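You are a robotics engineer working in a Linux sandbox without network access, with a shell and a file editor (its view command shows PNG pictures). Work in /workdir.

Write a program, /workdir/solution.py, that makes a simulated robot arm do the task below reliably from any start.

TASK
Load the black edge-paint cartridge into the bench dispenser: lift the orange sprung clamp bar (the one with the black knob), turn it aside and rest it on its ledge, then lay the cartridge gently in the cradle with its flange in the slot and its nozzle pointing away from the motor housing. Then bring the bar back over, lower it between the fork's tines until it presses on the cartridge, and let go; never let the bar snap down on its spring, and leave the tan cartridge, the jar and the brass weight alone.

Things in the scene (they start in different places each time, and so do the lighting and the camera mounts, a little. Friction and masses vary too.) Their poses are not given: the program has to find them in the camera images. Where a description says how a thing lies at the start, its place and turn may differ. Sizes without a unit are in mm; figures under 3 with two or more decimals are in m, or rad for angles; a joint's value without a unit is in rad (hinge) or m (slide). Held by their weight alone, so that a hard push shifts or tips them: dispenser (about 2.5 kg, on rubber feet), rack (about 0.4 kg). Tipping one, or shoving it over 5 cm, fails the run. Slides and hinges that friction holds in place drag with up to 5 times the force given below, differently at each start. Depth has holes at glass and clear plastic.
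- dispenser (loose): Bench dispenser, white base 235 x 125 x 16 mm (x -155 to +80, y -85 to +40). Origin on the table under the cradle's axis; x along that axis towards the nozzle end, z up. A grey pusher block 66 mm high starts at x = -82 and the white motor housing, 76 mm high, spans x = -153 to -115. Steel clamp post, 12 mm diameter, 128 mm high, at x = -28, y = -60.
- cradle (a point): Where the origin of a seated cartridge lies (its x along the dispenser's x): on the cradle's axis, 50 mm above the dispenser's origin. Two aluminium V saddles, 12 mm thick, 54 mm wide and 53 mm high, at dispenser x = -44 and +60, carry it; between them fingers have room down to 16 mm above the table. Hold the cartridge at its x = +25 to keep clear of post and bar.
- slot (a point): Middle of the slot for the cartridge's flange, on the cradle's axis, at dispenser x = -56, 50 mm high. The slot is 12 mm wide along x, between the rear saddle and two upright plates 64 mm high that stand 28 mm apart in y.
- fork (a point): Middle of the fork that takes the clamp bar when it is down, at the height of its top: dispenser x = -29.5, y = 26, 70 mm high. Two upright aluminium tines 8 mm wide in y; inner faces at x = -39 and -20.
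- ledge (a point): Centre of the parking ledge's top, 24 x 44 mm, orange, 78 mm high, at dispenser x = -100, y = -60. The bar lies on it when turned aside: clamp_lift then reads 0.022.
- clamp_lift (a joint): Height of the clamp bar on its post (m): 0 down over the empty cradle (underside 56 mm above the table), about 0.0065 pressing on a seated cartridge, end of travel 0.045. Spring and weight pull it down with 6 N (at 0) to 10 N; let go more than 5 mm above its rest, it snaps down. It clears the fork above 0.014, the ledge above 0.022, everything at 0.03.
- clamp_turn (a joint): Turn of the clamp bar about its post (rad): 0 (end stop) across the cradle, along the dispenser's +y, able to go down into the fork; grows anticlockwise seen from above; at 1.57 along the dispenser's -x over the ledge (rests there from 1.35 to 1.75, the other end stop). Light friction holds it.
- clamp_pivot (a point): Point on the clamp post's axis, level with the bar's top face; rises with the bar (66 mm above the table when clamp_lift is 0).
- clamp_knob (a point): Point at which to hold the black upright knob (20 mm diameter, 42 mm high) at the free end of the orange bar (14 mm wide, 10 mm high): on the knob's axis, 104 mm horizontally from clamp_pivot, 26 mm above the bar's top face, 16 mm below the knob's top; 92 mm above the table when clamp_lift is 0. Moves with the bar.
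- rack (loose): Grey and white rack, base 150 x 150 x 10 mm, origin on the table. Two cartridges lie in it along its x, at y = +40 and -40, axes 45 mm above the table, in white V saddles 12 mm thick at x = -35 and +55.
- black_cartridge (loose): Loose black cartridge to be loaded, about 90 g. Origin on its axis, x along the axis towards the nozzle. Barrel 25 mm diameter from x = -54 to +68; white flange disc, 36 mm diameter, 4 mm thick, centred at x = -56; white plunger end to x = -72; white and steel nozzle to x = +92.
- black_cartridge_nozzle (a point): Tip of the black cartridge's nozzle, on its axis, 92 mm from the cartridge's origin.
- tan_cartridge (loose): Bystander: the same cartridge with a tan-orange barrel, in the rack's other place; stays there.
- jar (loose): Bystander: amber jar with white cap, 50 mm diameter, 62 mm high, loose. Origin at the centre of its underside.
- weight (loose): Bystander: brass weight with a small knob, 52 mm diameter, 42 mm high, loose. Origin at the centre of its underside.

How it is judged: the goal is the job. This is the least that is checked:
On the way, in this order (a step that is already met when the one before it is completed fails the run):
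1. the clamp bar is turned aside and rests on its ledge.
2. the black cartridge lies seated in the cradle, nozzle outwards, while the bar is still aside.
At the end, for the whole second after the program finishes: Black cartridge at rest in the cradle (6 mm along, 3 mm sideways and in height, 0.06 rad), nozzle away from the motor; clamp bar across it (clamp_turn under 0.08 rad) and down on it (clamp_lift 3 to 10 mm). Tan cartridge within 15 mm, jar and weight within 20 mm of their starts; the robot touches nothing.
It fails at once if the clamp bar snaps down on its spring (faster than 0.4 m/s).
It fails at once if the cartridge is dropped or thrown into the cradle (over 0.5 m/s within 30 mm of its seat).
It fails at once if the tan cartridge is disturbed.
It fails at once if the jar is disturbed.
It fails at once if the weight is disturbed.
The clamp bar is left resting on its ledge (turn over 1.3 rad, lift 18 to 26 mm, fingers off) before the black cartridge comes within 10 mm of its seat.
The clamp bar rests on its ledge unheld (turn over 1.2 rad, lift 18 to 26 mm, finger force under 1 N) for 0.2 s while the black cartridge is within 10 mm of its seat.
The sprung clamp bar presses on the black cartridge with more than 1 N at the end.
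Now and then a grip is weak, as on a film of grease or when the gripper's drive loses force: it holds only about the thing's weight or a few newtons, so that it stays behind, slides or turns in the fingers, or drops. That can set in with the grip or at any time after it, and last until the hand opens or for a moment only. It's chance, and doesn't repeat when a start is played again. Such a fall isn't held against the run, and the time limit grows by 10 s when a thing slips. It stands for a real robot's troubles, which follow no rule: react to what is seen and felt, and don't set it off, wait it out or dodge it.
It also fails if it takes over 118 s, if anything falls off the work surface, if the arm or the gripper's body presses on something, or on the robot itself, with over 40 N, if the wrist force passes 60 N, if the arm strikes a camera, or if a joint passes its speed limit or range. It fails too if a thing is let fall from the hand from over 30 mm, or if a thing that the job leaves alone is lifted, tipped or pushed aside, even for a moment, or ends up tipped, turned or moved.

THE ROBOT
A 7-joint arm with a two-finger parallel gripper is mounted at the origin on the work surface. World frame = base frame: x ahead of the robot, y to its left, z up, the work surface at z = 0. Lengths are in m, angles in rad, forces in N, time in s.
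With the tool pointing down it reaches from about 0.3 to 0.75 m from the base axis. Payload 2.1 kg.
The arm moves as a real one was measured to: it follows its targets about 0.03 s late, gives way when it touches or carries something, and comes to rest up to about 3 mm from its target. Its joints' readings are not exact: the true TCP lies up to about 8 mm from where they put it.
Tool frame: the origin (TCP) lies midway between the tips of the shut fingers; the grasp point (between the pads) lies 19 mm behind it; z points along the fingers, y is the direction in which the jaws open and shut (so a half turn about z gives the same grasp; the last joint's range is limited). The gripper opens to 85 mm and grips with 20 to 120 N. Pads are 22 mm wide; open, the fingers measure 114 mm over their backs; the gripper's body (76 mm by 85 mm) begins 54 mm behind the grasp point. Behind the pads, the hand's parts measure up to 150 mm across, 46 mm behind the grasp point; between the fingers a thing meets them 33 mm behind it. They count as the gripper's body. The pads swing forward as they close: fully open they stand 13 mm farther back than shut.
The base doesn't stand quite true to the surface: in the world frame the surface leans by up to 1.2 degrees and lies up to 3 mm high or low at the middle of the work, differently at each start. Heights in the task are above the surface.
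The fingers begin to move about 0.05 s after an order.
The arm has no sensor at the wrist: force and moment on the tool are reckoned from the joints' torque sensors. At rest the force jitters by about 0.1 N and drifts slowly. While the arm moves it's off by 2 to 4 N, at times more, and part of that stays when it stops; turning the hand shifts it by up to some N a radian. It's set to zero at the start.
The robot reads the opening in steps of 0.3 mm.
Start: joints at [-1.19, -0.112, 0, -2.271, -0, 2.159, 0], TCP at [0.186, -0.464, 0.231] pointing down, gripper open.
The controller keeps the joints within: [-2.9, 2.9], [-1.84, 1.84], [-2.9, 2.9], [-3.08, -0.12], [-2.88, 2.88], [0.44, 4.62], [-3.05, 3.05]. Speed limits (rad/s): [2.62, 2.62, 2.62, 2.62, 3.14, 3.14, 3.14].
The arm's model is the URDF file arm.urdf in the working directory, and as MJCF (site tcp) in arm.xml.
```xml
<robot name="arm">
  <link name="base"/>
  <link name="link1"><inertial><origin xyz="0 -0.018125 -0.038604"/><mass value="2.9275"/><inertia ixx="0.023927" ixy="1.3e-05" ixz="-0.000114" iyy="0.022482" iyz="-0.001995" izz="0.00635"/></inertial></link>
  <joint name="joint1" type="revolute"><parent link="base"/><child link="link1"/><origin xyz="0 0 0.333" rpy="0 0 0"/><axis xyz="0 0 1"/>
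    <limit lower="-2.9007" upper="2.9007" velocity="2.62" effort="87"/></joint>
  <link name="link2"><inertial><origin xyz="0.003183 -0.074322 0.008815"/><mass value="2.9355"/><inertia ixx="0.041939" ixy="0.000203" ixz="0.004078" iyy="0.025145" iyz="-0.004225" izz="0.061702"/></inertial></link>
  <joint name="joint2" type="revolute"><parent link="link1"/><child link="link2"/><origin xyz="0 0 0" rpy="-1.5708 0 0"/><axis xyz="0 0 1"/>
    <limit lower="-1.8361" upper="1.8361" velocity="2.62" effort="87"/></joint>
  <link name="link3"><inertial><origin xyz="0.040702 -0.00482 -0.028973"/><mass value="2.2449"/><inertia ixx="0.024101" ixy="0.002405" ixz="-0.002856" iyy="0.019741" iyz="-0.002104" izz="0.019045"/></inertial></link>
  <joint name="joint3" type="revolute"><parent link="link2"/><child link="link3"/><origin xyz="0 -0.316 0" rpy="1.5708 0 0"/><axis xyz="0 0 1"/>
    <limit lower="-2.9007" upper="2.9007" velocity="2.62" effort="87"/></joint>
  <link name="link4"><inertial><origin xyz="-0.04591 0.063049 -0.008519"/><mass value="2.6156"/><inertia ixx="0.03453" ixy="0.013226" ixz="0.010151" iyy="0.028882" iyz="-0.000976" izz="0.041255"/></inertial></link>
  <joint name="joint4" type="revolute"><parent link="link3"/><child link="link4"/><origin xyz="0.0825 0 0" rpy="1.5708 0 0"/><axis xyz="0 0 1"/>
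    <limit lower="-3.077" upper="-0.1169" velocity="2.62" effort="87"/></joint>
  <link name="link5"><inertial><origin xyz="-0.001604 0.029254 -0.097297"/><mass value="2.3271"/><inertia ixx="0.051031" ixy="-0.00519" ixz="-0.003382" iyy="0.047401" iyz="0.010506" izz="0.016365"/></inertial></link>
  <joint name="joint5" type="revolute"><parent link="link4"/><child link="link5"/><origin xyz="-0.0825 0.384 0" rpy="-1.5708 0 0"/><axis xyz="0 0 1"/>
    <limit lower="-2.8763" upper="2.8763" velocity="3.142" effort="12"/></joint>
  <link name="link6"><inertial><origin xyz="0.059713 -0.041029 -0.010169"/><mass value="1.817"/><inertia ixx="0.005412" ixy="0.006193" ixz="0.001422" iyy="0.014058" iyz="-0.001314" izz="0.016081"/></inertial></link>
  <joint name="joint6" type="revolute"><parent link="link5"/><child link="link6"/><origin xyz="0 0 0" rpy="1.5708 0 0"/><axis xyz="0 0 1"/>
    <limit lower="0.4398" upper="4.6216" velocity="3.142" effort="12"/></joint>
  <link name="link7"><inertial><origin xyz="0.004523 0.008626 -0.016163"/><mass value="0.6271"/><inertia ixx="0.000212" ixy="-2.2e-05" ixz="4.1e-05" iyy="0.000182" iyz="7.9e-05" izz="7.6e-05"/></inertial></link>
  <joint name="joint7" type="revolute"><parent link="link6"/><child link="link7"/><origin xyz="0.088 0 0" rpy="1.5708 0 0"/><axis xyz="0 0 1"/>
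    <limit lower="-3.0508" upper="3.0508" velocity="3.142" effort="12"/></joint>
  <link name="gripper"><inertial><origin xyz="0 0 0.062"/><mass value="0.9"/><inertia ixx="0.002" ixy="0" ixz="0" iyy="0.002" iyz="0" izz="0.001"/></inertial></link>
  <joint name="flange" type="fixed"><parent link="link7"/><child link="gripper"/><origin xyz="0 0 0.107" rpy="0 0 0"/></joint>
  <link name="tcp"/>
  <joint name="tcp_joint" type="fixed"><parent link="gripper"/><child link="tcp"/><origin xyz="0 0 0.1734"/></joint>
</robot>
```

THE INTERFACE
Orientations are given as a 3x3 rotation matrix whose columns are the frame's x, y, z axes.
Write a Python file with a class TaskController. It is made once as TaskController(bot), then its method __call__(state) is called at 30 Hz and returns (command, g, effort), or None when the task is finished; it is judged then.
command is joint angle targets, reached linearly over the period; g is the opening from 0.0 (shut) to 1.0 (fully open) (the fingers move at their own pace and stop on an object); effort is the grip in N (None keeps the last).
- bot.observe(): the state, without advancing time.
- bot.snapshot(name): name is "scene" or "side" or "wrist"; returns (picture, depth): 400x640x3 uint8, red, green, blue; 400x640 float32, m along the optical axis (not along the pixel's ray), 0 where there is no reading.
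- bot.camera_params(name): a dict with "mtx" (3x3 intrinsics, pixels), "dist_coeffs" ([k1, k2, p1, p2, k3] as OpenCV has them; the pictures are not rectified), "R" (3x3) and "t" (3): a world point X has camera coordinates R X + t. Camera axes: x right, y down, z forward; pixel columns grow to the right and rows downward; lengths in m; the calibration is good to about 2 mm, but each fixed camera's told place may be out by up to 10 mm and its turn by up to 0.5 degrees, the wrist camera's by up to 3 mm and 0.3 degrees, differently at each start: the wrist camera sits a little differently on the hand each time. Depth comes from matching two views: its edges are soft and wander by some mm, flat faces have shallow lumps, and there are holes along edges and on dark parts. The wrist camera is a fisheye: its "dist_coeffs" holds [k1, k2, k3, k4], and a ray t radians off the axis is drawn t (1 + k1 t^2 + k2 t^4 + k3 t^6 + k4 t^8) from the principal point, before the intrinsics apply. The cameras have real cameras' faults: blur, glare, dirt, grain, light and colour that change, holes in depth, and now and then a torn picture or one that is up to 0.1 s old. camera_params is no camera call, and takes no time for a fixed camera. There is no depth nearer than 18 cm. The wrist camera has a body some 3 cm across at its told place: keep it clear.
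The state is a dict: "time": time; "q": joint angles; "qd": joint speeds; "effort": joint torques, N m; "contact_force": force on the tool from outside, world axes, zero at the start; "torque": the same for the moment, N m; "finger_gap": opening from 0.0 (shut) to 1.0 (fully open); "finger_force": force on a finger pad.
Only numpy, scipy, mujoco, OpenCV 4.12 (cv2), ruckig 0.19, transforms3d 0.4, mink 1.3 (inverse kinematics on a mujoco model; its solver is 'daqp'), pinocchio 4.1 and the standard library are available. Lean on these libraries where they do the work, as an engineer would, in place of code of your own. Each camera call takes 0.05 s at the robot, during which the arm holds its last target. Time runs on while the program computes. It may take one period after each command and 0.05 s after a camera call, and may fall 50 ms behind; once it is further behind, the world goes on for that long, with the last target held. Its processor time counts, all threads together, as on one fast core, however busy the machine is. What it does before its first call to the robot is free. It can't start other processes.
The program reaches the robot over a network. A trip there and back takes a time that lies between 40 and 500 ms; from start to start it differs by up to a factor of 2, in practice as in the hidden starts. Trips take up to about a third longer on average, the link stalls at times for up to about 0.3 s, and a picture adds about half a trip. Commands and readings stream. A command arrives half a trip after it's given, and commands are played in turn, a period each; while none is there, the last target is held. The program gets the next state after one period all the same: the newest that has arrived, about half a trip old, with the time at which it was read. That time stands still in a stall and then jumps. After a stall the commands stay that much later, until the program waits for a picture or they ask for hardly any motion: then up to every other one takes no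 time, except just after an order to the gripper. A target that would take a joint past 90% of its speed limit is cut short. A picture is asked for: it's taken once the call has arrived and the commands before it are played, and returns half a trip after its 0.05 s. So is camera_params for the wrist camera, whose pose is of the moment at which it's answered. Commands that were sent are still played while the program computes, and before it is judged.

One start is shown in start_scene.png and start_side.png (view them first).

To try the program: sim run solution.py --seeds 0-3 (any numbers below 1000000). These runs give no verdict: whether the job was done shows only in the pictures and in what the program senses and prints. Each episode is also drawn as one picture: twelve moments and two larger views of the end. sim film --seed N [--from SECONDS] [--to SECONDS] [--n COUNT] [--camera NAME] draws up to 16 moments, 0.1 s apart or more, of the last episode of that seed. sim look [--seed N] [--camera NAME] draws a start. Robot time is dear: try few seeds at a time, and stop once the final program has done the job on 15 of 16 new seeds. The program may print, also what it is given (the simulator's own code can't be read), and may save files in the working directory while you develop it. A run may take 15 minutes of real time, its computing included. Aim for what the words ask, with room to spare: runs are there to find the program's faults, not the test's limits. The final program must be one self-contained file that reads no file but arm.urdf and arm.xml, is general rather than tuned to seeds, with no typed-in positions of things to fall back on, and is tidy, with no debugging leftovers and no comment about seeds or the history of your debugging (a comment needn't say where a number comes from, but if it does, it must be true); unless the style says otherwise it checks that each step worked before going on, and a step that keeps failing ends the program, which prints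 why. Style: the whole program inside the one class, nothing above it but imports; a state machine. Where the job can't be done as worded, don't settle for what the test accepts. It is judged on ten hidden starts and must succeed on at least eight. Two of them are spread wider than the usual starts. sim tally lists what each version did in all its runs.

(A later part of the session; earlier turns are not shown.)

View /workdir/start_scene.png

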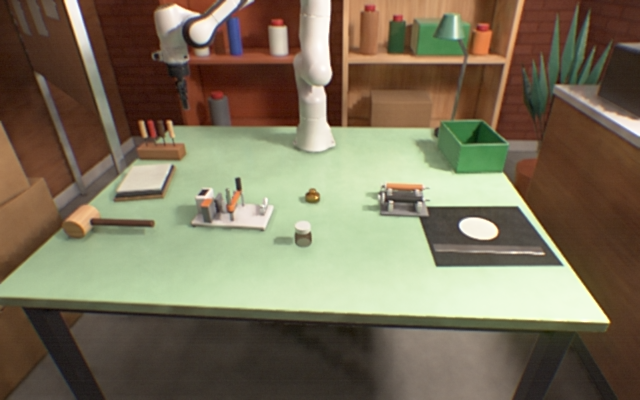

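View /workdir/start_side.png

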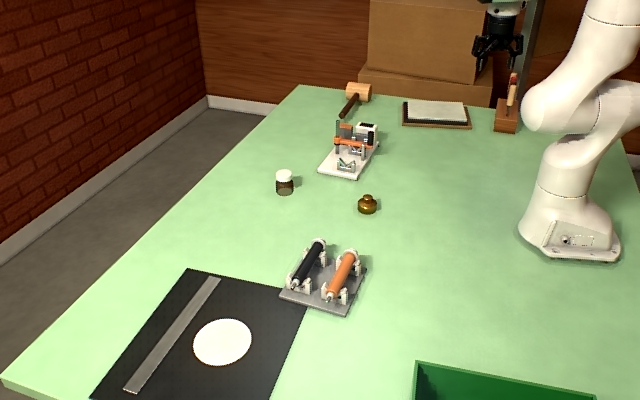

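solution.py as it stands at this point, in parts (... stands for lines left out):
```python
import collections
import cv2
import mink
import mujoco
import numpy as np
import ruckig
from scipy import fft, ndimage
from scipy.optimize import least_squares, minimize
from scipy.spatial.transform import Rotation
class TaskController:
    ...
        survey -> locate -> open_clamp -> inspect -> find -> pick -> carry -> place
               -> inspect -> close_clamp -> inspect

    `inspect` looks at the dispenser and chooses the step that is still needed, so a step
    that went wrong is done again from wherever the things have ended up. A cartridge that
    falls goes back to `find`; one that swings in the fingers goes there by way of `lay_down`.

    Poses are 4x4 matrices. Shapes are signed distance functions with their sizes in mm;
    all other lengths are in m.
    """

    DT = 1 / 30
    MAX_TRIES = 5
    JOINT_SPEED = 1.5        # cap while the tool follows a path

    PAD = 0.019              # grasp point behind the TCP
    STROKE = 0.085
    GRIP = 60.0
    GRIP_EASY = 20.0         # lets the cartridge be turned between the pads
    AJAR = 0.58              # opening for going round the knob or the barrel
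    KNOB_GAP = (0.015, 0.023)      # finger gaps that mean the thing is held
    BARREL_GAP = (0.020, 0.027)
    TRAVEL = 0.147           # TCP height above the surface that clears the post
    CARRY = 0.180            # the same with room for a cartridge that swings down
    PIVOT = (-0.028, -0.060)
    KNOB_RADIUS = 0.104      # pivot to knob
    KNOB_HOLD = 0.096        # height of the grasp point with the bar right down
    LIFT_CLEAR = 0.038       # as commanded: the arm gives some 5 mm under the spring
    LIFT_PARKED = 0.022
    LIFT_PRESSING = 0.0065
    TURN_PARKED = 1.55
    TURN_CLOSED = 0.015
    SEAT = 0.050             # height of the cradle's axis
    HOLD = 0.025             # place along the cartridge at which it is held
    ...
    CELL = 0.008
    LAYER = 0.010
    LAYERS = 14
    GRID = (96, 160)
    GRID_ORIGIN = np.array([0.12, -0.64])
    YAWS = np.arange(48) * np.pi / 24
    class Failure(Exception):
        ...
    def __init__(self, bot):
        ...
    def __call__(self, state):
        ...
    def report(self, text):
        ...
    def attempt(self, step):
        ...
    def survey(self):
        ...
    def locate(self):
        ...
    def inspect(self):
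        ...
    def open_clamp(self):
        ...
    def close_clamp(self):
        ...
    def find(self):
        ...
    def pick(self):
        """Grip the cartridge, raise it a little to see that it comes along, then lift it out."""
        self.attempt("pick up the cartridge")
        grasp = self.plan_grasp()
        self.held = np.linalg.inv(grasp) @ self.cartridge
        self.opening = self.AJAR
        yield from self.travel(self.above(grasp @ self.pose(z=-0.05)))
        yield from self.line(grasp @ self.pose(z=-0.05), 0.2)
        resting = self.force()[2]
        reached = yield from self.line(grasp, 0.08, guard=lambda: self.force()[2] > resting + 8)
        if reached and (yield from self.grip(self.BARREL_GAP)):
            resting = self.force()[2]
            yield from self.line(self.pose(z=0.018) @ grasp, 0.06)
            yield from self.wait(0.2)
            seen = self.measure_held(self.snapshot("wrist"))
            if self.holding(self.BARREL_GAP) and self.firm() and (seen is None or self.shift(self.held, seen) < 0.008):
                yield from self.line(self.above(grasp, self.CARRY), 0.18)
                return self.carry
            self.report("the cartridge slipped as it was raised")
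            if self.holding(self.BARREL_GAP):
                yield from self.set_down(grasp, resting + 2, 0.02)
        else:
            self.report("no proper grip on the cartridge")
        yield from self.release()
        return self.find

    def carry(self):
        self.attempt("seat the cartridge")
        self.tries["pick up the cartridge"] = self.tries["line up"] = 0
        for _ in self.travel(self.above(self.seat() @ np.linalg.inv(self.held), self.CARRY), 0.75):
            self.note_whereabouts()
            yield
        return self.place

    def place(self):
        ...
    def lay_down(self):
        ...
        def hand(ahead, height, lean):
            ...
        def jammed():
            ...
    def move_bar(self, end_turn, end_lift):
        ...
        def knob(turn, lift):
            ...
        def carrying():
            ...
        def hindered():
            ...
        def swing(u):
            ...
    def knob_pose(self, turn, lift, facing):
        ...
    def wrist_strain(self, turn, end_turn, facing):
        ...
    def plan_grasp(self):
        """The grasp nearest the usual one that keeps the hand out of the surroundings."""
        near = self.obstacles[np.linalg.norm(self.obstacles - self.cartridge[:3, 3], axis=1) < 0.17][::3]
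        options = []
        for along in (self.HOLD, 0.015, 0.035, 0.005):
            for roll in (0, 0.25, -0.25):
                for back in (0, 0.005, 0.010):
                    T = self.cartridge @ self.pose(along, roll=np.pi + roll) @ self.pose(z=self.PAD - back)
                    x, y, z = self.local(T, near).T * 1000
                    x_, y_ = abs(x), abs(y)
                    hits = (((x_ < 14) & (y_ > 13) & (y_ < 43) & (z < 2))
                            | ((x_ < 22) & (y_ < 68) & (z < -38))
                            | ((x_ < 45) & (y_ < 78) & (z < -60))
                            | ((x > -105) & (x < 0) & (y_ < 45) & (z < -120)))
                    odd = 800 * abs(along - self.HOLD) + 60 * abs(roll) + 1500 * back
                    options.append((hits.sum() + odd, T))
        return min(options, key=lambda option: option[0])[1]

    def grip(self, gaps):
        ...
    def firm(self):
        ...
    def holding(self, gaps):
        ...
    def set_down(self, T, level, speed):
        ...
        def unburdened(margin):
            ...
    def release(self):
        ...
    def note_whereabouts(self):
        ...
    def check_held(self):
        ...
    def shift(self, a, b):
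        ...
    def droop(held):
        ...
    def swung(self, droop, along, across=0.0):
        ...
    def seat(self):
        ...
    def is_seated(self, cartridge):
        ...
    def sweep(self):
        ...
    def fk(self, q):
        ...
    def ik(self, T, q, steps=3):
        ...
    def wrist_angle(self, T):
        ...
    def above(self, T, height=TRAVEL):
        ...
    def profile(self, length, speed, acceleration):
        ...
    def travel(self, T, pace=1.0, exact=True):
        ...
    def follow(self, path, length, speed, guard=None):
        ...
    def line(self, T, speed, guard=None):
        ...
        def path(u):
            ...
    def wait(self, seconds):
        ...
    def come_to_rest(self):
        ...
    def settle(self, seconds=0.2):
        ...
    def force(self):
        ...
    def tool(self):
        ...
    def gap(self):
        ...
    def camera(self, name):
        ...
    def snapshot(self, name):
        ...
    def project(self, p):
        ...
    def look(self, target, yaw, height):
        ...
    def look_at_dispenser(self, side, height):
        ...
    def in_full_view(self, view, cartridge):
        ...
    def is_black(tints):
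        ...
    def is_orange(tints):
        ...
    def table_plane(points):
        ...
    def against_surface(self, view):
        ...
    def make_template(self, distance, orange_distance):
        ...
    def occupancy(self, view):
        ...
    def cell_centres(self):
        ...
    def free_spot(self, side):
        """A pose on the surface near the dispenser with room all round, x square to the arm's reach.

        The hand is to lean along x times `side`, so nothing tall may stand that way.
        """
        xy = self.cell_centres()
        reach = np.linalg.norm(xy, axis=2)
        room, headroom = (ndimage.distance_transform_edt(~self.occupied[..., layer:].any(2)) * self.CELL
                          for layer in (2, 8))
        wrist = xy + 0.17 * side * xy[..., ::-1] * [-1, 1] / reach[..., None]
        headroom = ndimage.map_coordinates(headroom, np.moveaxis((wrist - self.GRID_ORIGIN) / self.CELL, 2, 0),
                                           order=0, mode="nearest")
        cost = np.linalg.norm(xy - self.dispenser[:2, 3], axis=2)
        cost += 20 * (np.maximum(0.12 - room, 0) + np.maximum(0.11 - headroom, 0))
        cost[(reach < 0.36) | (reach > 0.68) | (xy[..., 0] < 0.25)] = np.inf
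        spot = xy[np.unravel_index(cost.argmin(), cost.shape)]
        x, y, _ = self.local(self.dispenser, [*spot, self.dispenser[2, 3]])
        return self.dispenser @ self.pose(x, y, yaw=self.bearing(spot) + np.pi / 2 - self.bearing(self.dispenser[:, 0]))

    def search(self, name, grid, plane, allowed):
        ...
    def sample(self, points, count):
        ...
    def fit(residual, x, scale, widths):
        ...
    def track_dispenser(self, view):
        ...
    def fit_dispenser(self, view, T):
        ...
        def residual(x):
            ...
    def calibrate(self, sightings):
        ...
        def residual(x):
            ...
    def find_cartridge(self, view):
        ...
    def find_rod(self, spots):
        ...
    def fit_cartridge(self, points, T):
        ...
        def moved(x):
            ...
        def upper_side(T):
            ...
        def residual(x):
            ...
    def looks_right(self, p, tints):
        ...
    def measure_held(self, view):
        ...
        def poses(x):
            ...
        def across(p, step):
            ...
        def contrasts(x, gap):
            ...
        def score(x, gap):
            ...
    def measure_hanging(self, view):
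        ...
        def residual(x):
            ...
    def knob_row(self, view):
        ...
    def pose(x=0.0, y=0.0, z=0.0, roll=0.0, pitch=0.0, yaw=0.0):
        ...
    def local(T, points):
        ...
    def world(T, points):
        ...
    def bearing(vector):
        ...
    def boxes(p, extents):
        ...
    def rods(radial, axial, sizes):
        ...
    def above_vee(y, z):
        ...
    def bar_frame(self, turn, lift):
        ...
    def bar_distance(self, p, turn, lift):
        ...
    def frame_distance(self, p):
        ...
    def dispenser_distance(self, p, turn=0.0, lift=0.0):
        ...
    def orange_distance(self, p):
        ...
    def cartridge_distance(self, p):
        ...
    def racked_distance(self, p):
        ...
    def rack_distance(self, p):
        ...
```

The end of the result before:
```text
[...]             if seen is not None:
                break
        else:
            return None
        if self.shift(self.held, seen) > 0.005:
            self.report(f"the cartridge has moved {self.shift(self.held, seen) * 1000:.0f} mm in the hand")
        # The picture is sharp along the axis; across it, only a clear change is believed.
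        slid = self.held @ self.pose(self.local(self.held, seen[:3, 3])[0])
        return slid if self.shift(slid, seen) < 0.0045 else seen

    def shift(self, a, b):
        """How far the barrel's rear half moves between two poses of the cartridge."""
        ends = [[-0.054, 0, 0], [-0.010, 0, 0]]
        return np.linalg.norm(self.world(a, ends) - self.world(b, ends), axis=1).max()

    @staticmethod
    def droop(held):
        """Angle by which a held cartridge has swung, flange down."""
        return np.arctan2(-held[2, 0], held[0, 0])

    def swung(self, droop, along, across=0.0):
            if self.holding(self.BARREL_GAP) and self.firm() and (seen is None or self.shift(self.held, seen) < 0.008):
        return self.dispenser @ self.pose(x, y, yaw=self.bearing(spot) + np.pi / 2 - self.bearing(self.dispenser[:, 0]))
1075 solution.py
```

```bash
cd /workdir; python - <<'E'
s=open('solution.py').read()
def rep(a,b):
    global s
    assert s.count(a)==1,a
    s=s.replace(a,b)
rep('''            if self.holding(self.BARREL_GAP) and self.firm() and (seen is None or self.shift(self.held, seen) < 0.008):
''','''            slipped = seen is not None and self.shift(self.held, seen) > 0.008
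            if self.holding(self.BARREL_GAP) and self.firm() and not slipped:
''')
rep('''        return self.dispenser @ self.pose(x, y, yaw=self.bearing(spot) + np.pi / 2 - self.bearing(self.dispenser[:, 0]))
''','''        yaw = self.bearing(spot) + np.pi / 2 - self.bearing(self.dispenser[:3, 0])
        return self.dispenser @ self.pose(x, y, yaw=yaw)
''')
rep('''                    x_, y_ = abs(x), abs(y)
                    hits = (((x_ < 14) & (y_ > 13) & (y_ < 43) & (z < 2))
                            | ((x_ < 22) & (y_ < 68) & (z < -38))
                            | ((x_ < 45) & (y_ < 78) & (z < -60))
                            | ((x > -105) & (x < 0) & (y_ < 45) & (z < -120)))
                    odd = 800 * abs(along - self.HOLD) + 60 * abs(roll) + 1500 * back
                    options.append((hits.sum() + odd, T))
''','''                    fingers = (abs(x) < 14) & (abs(y) > 13) & (abs(y) < 43) & (z < 2)
                    knuckles = (abs(x) < 22) & (abs(y) < 68) & (z < -38)
                    body = (abs(x) < 45) & (abs(y) < 78) & (z < -60)
                    camera = (x > -105) & (x < 0) & (abs(y) < 45) & (z < -120)
                    unusual = 800 * abs(along - self.HOLD) + 60 * abs(roll) + 1500 * back
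                    options.append(((fingers | knuckles | body | camera).sum() + unusual, T))
''')
rep('''    Poses are 4x4 matrices. Shapes are signed distance functions with their sizes in mm;
    all other lengths are in m.''','''    Poses are 4x4 matrices. Things are modelled by signed distance functions. The sizes of
    shapes are in mm; other lengths are in m unless noted.''')
rep('''    def carry(self):
''','''    def carry(self):
        """Bring the cartridge over the cradle, keeping track of where it would have fallen."""
''')
open('solution.py','w').write(s)
E
sim run solution.py --seeds 100-107
```

```text
seed 100: ran (61.41 s, 1.75 s of it while the program computed)
  peaks (forces smoothed over 0.04 s; joint_speed as a share of its limit): {'wrist_N': 11.4, 'joint_speed': 0.63}
  printed:
      19.8 s  bar at 1.550 rad, 21.7 mm; cartridge not seated
      25.9 s  the grip is weak
      27.2 s  the grip is weak
      27.7 s  no proper grip on the cartridge
      47.1 s  bar at 1.544 rad, 21.7 mm; cartridge seated
      59.9 s  bar at -0.002 rad, 6.2 mm; cartridge seated
      59.9 s  done
seed 101: ran (56.01 s, 1.62 s of it while the program computed)
  peaks (forces smoothed over 0.04 s; joint_speed as a share of its limit): {'wrist_N': 10.28, 'joint_speed': 0.64}
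  printed:
      21.2 s  bar at 1.545 rad, 21.4 mm; cartridge not seated
      41.0 s  bar at 1.552 rad, 21.5 mm; cartridge seated
      54.5 s  bar at 0.002 rad, 6.0 mm; cartridge seated
      54.5 s  done
seed 102: ran (57.43 s, 1.61 s of it while the program computed)
  peaks (forces smoothed over 0.04 s; joint_speed as a share of its limit): {'wrist_N': 10.24, 'joint_speed': 0.63}
  printed:
      22.0 s  bar at 1.545 rad, 21.7 mm; cartridge not seated
      42.0 s  bar at 1.545 rad, 21.6 mm; cartridge seated
      55.9 s  bar at -0.003 rad, 6.4 mm; cartridge seated
      55.9 s  done
seed 103: ran (53.63 s, 1.59 s of it while the program computed)
  peaks (forces smoothed over 0.04 s; joint_speed as a share of its limit): {'wrist_N': 10.02, 'joint_speed': 0.64}
  printed:
      20.0 s  bar at 1.547 rad, 21.6 mm; cartridge not seated
      39.0 s  bar at 1.544 rad, 21.6 mm; cartridge seated
      52.1 s  bar at 0.001 rad, 6.0 mm; cartridge seated
      52.1 s  done
seed 104: ran (53.79 s, 1.66 s of it while the program computed)
  peaks (forces smoothed over 0.04 s; joint_speed as a share of its limit): {'wrist_N': 10.54, 'joint_speed': 0.64}
  printed:
      20.3 s  bar at 1.545 rad, 21.7 mm; cartridge not seated
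      39.1 s  bar at 1.542 rad, 21.6 mm; cartridge seated
      52.3 s  bar at 0.001 rad, 6.3 mm; cartridge seated
      52.3 s  done
seed 105: ran (55.88 s, 1.89 s of it while the program computed)
  peaks (forces smoothed over 0.04 s; joint_speed as a share of its limit): {'wrist_N': 10.38, 'joint_speed': 0.64}
  printed:
      21.4 s  bar at 1.549 rad, 21.6 mm; cartridge not seated
      40.9 s  bar at 1.551 rad, 21.8 mm; cartridge seated
      54.3 s  bar at 0.002 rad, 6.4 mm; cartridge seated
      54.3 s  done
seed 106: ran (54.18 s, 1.57 s of it while the program computed)
  peaks (forces smoothed over 0.04 s; joint_speed as a share of its limit): {'wrist_N': 10.28, 'joint_speed': 0.63}
  printed:
      20.5 s  bar at 1.546 rad, 21.7 mm; cartridge not seated
      39.7 s  bar at 1.542 rad, 21.7 mm; cartridge seated
      52.6 s  bar at -0.007 rad, 6.0 mm; cartridge seated
      52.6 s  done
seed 107: ran (54.06 s, 1.62 s of it while the program computed)
  peaks (forces smoothed over 0.04 s; joint_speed as a share of its limit): {'wrist_N': 10.06, 'joint_speed': 0.65}
  printed:
      19.9 s  bar at 1.540 rad, 21.7 mm; cartridge not seated
      39.4 s  bar at 1.551 rad, 21.7 mm; cartridge seated
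      52.5 s  bar at -0.002 rad, 6.3 mm; cartridge seated
      52.5 s  done
seed 100 drawn, picture: /workdir/pics/film_36_100.png
seed 101 drawn, picture: /workdir/pics/film_36_101.png
seed 102 drawn, picture: /workdir/pics/film_36_102.png
seed 103 drawn, picture: /workdir/pics/film_36_103.png
seed 104 drawn, picture: /workdir/pics/film_36_104.png
seed 105 drawn, picture: /workdir/pics/film_36_105.png
seed 106 drawn, picture: /workdir/pics/film_36_106.png
seed 107 drawn, picture: /workdir/pics/film_36_107.png
8 run
```

```bash
cd /workdir; sim run solution.py --seeds 52001-52008 | grep -v drawn; python - <<'E'
import glob,cv2,numpy as np
for name,seeds in (('e1',range(100,108)),('e2',range(52001,52009))):
    rows=[]
    for s in seeds:
        im=cv2.imread(sorted(glob.glob(f'pics/film_*_{s}.png'))[-1])
        w=im[675:1125,130:470];a=cv2.resize(im[75:185,50:260],None,fx=2.045,fy=2.045)[:225,:429];b=cv2.resize(im[525:635,950:1160],None,fx=2.045,fy=2.045)[:225,:429]
        t=np.hstack([w,np.vstack([a,b])]);cv2.putText(t,str(s),(5,440),0,.7,(0,255,255),2);rows.append(t)
    cv2.imwrite(f'pics/{name}.png',np.vstack([np.hstack(rows[i:i+2]) for i in range(0,8,2)]))
E
```

View /workdir/pics/e1.png

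View /workdir/pics/e2.png

```text
seed 52001: ran (52.08 s, 1.77 s of it while the program computed)
  peaks (forces smoothed over 0.04 s; joint_speed as a share of its limit): {'wrist_N': 10.47, 'joint_speed': 0.74}
  printed:
      19.6 s  bar at 1.537 rad, 21.7 mm; cartridge not seated
      37.8 s  bar at 1.535 rad, 21.7 mm; cartridge seated
      50.6 s  bar at 0.003 rad, 6.1 mm; cartridge seated
      50.6 s  done
seed 52002: ran (55.64 s, 1.68 s of it while the program computed)
  peaks (forces smoothed over 0.04 s; joint_speed as a share of its limit): {'wrist_N': 10.35, 'joint_speed': 0.65}
  printed:
      21.3 s  bar at 1.546 rad, 21.8 mm; cartridge not seated
      40.6 s  bar at 1.548 rad, 21.7 mm; cartridge seated
      54.1 s  bar at -0.005 rad, 6.4 mm; cartridge seated
      54.1 s  done
seed 52003: ran (55.42 s, 1.72 s of it while the program computed)
  peaks (forces smoothed over 0.04 s; joint_speed as a share of its limit): {'wrist_N': 9.99, 'joint_speed': 0.64}
  printed:
      20.4 s  bar at 1.542 rad, 21.6 mm; cartridge not seated
      40.6 s  bar at 1.542 rad, 21.6 mm; cartridge seated
      53.9 s  bar at 0.005 rad, 6.1 mm; cartridge seated
      53.9 s  done
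seed 52004: ran (56.9 s, 1.52 s of it while the program computed)
  peaks (forces smoothed over 0.04 s; joint_speed as a share of its limit): {'wrist_N': 9.83, 'joint_speed': 0.65}
  printed:
      21.7 s  bar at 1.544 rad, 21.6 mm; cartridge not seated
      41.5 s  bar at 1.541 rad, 21.6 mm; cartridge seated
      55.3 s  bar at -0.004 rad, 6.1 mm; cartridge seated
      55.3 s  done
seed 52005: ran (52.48 s, 1.6 s of it while the program computed)
  peaks (forces smoothed over 0.04 s; joint_speed as a share of its limit): {'wrist_N': 10.87, 'joint_speed': 0.62}
  printed:
      19.9 s  bar at 1.535 rad, 21.5 mm; cartridge not seated
      38.0 s  bar at 1.533 rad, 21.6 mm; cartridge seated
      51.0 s  bar at 0.001 rad, 6.0 mm; cartridge seated
      51.0 s  done
seed 52006: ran (53.58 s, 1.52 s of it while the program computed)
  peaks (forces smoothed over 0.04 s; joint_speed as a share of its limit): {'wrist_N': 10.14, 'joint_speed': 0.63}
  printed:
      20.1 s  bar at 1.547 rad, 21.6 mm; cartridge not seated
      39.0 s  bar at 1.550 rad, 21.6 mm; cartridge seated
      52.0 s  bar at -0.002 rad, 6.0 mm; cartridge seated
      52.0 s  done
seed 52007: ran (56.63 s, 1.57 s of it while the program computed)
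  peaks (forces smoothed over 0.04 s; joint_speed as a share of its limit): {'wrist_N': 9.94, 'joint_speed': 0.64}
  printed:
      21.7 s  bar at 1.544 rad, 21.6 mm; cartridge not seated
      41.2 s  bar at 1.545 rad, 21.7 mm; cartridge seated
      55.0 s  bar at -0.002 rad, 6.1 mm; cartridge seated
      55.0 s  done
seed 52008: ran (52.68 s, 1.69 s of it while the program computed)
  peaks (forces smoothed over 0.04 s; joint_speed as a share of its limit): {'wrist_N': 10.37, 'joint_speed': 0.64}
  printed:
      19.8 s  bar at 1.542 rad, 21.7 mm; cartridge not seated
      38.2 s  bar at 1.538 rad, 21.8 mm; cartridge seated
      51.2 s  bar at -0.000 rad, 6.3 mm; cartridge seated
      51.2 s  done
8 run
```

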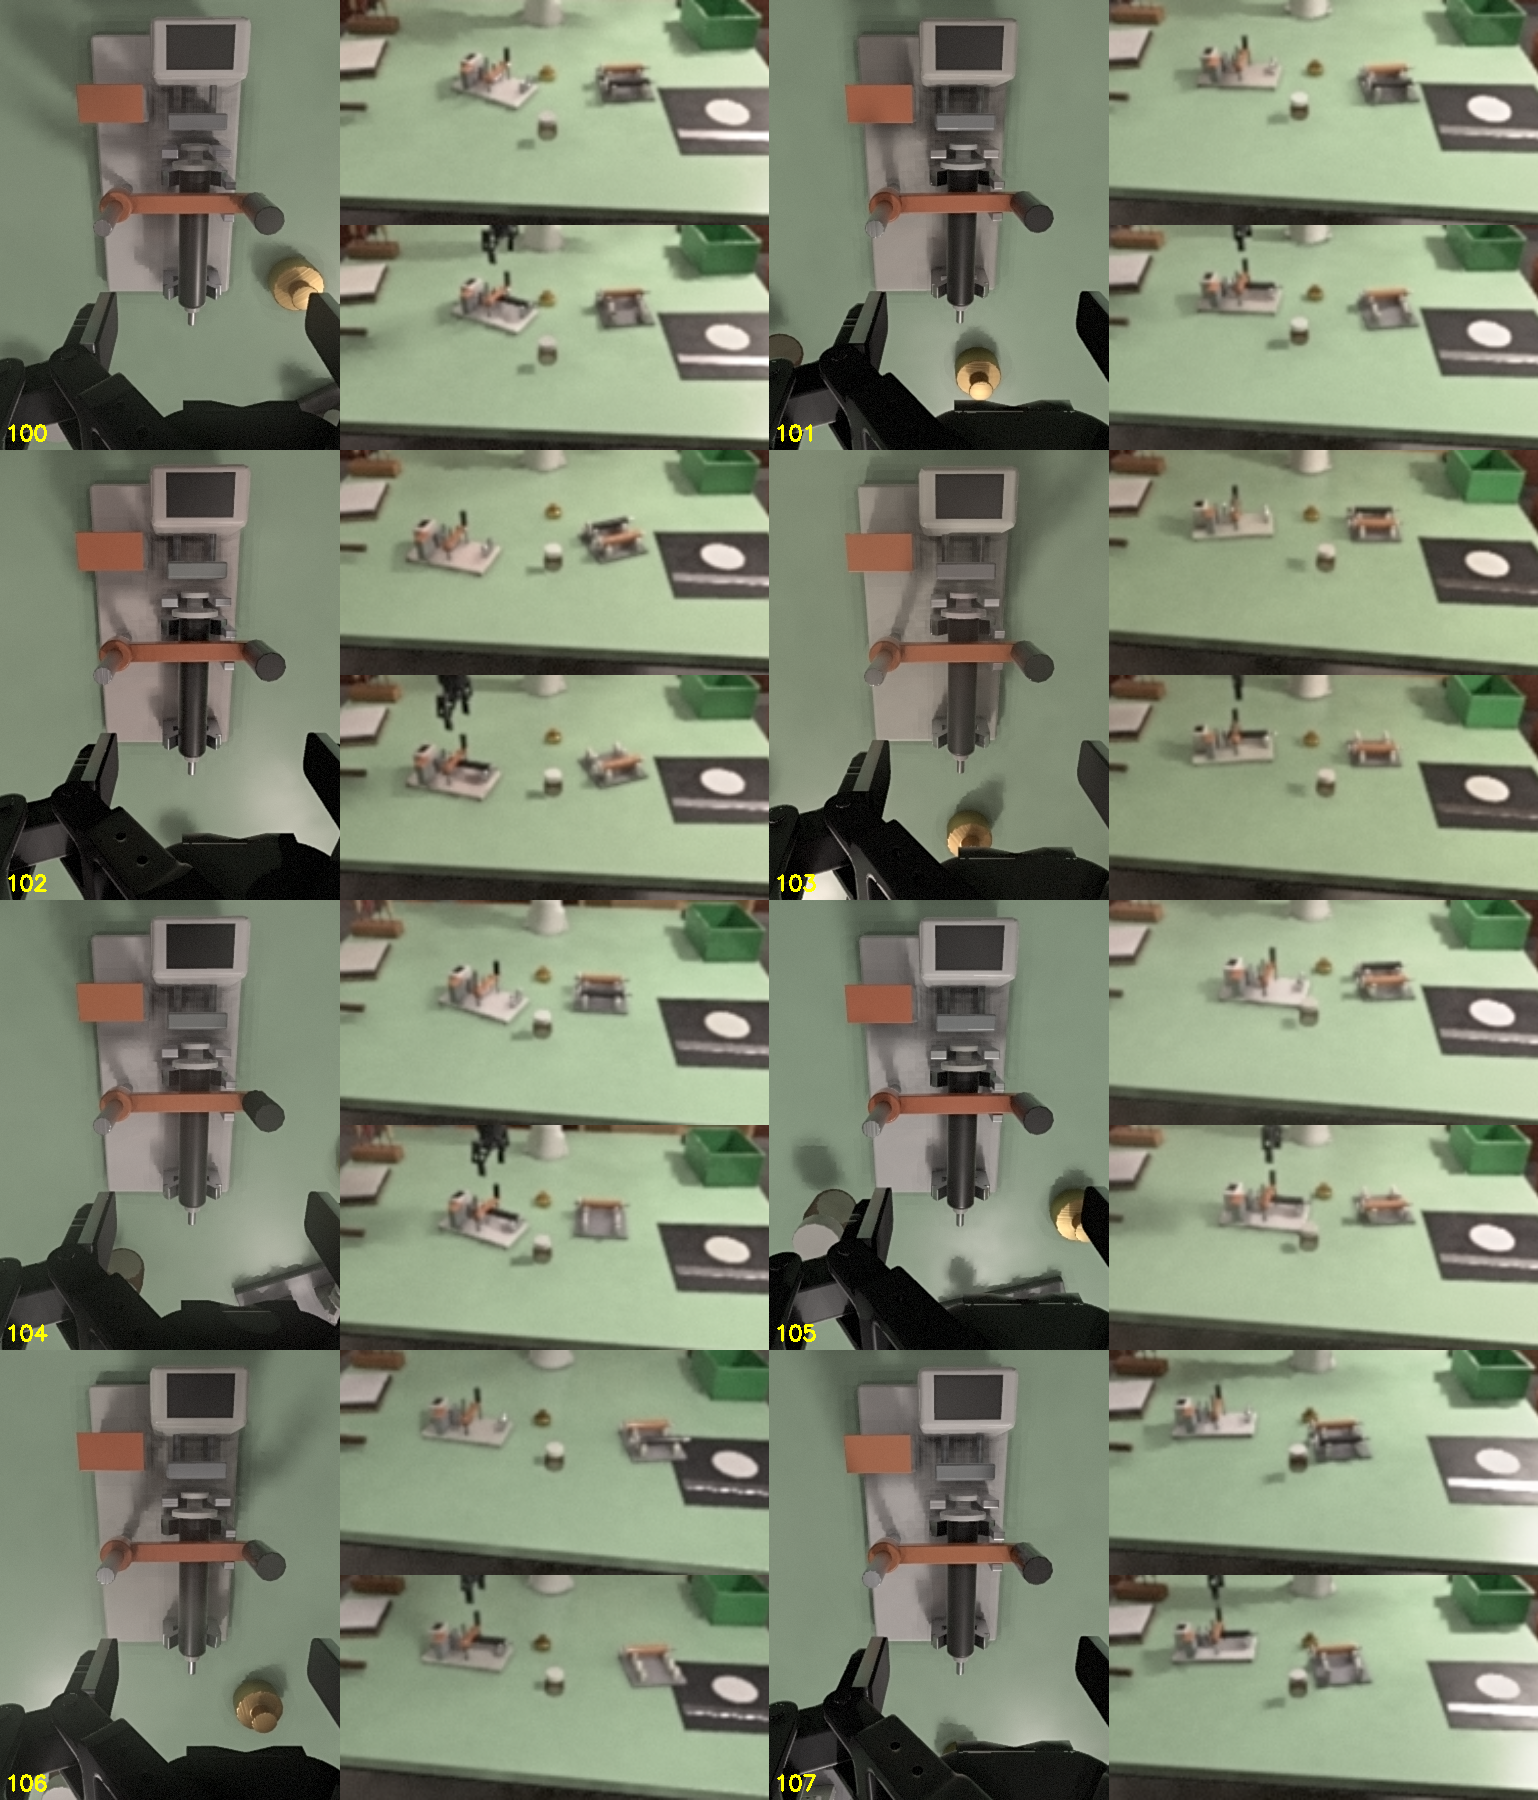

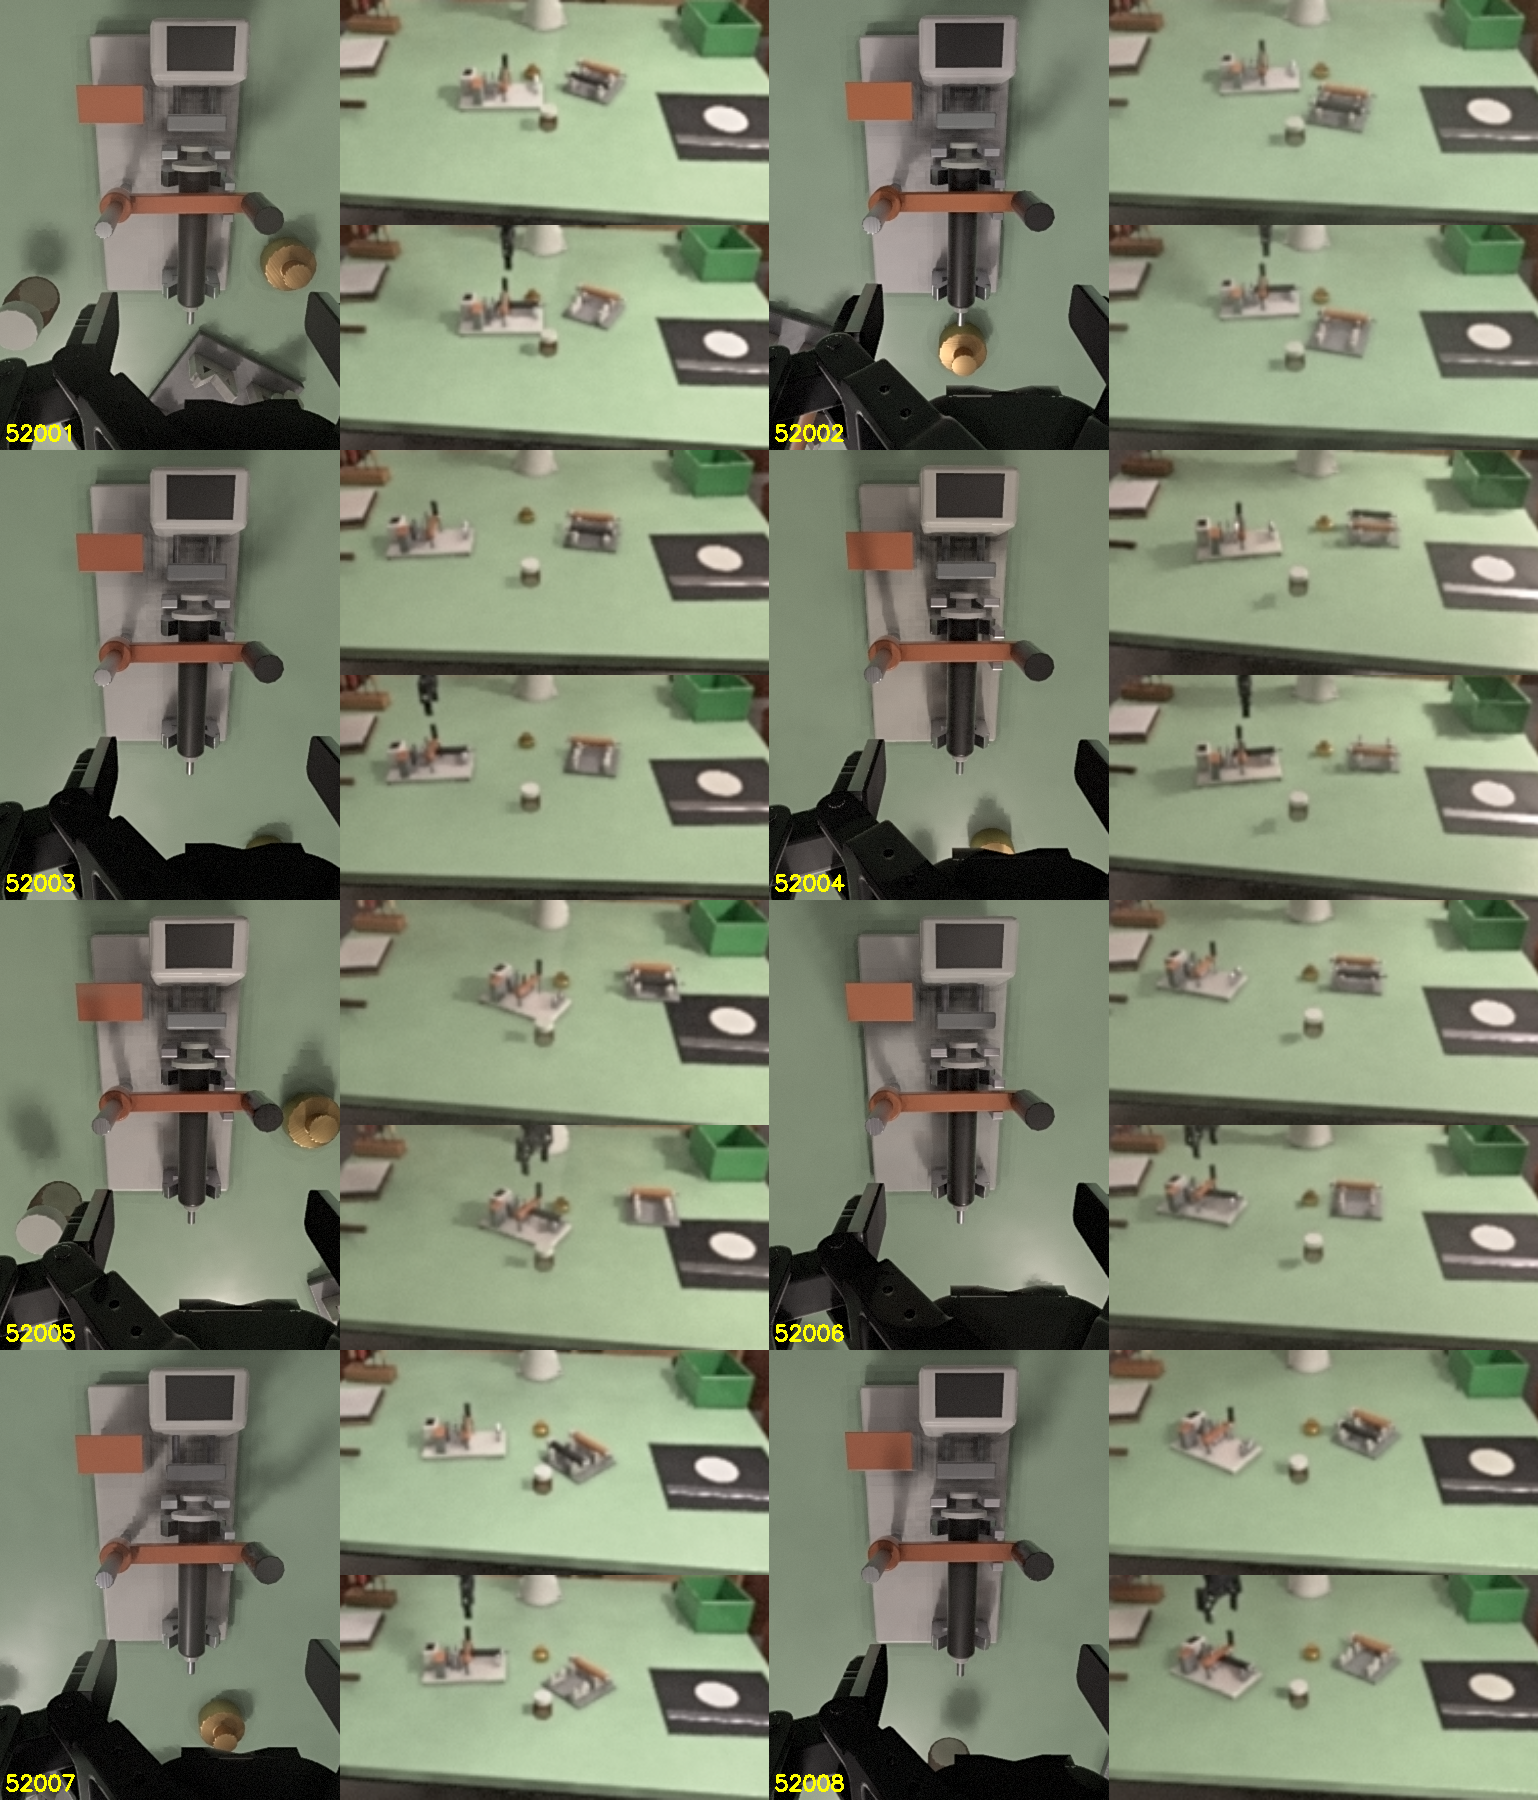

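```bash
cd /workdir; mkdir -p dev && mv t[0-9]*.py tl.py tail.py dbg.py fault.py dev*.py out_*.txt *.sh lib.py perc.py fit0.py m0.py show.py probe.py v1.py data dev/; rm -rf __pycache__; ls; grep -n -i -E "seed|dbg|debug|print\(|open\(" solution.py; sim tally
```

```text
arm.urdf
arm.xml
dev
pics
solution.py
start_scene.png
start_side.png
114:        print(f"{self.sensed['time']:6.1f} s  {text}")
versions 1-8: 17 runs
version 9, dev_a.py: 1 runs, on seeds 10; peak wrist force 10 N, highest fall 76 mm, largest shift of a thing to be left alone 0 mm
version 10, dev_c.py: 1 runs, on seeds 16; peak wrist force 10 N, highest fall 29 mm, largest shift of a thing to be left alone 1 mm
version 11, dev_a.py: 1 runs, on seeds 14; peak wrist force 10 N, highest fall 1 mm, largest shift of a thing to be left alone 2 mm
version 12, dev_d.py: 1 runs, on seeds 17; peak wrist force 10 N, highest fall 0 mm, largest shift of a thing to be left alone 2 mm
version 13, dev_b.py: 1 runs, on seeds 15; peak wrist force 10 N, highest fall 52 mm, largest shift of a thing to be left alone 4 mm
version 14, dev_a.py: 1 runs, on seeds 18; peak wrist force 60 N, highest fall 0 mm, largest shift of a thing to be left alone 1 mm
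version 15, dev_c.py: 1 runs, on seeds 20; peak wrist force 10 N, highest fall 0 mm, largest shift of a thing to be left alone 1 mm
version 16, dev_b.py: 1 runs, on seeds 19; peak wrist force 12 N, highest fall 0 mm, largest shift of a thing to be left alone 1 mm
version 17, dev_c.py: 1 runs, on seeds 16; peak wrist force 10 N, highest fall 0 mm, largest shift of a thing to be left alone 0 mm
version 18, dev_b.py: 1 runs, on seeds 14; peak wrist force 13 N, highest fall 4 mm, largest shift of a thing to be left alone 1 mm
version 19, dev_a.py: 1 runs, on seeds 18; peak wrist force 11 N, highest fall 3 mm, largest shift of a thing to be left alone 0 mm
version 20, solution.py as it stands: 16 runs, on seeds 100-107,52001-52008; peak wrist force 11 N, highest fall 0 mm, largest shift of a thing to be left alone 2 mm
```

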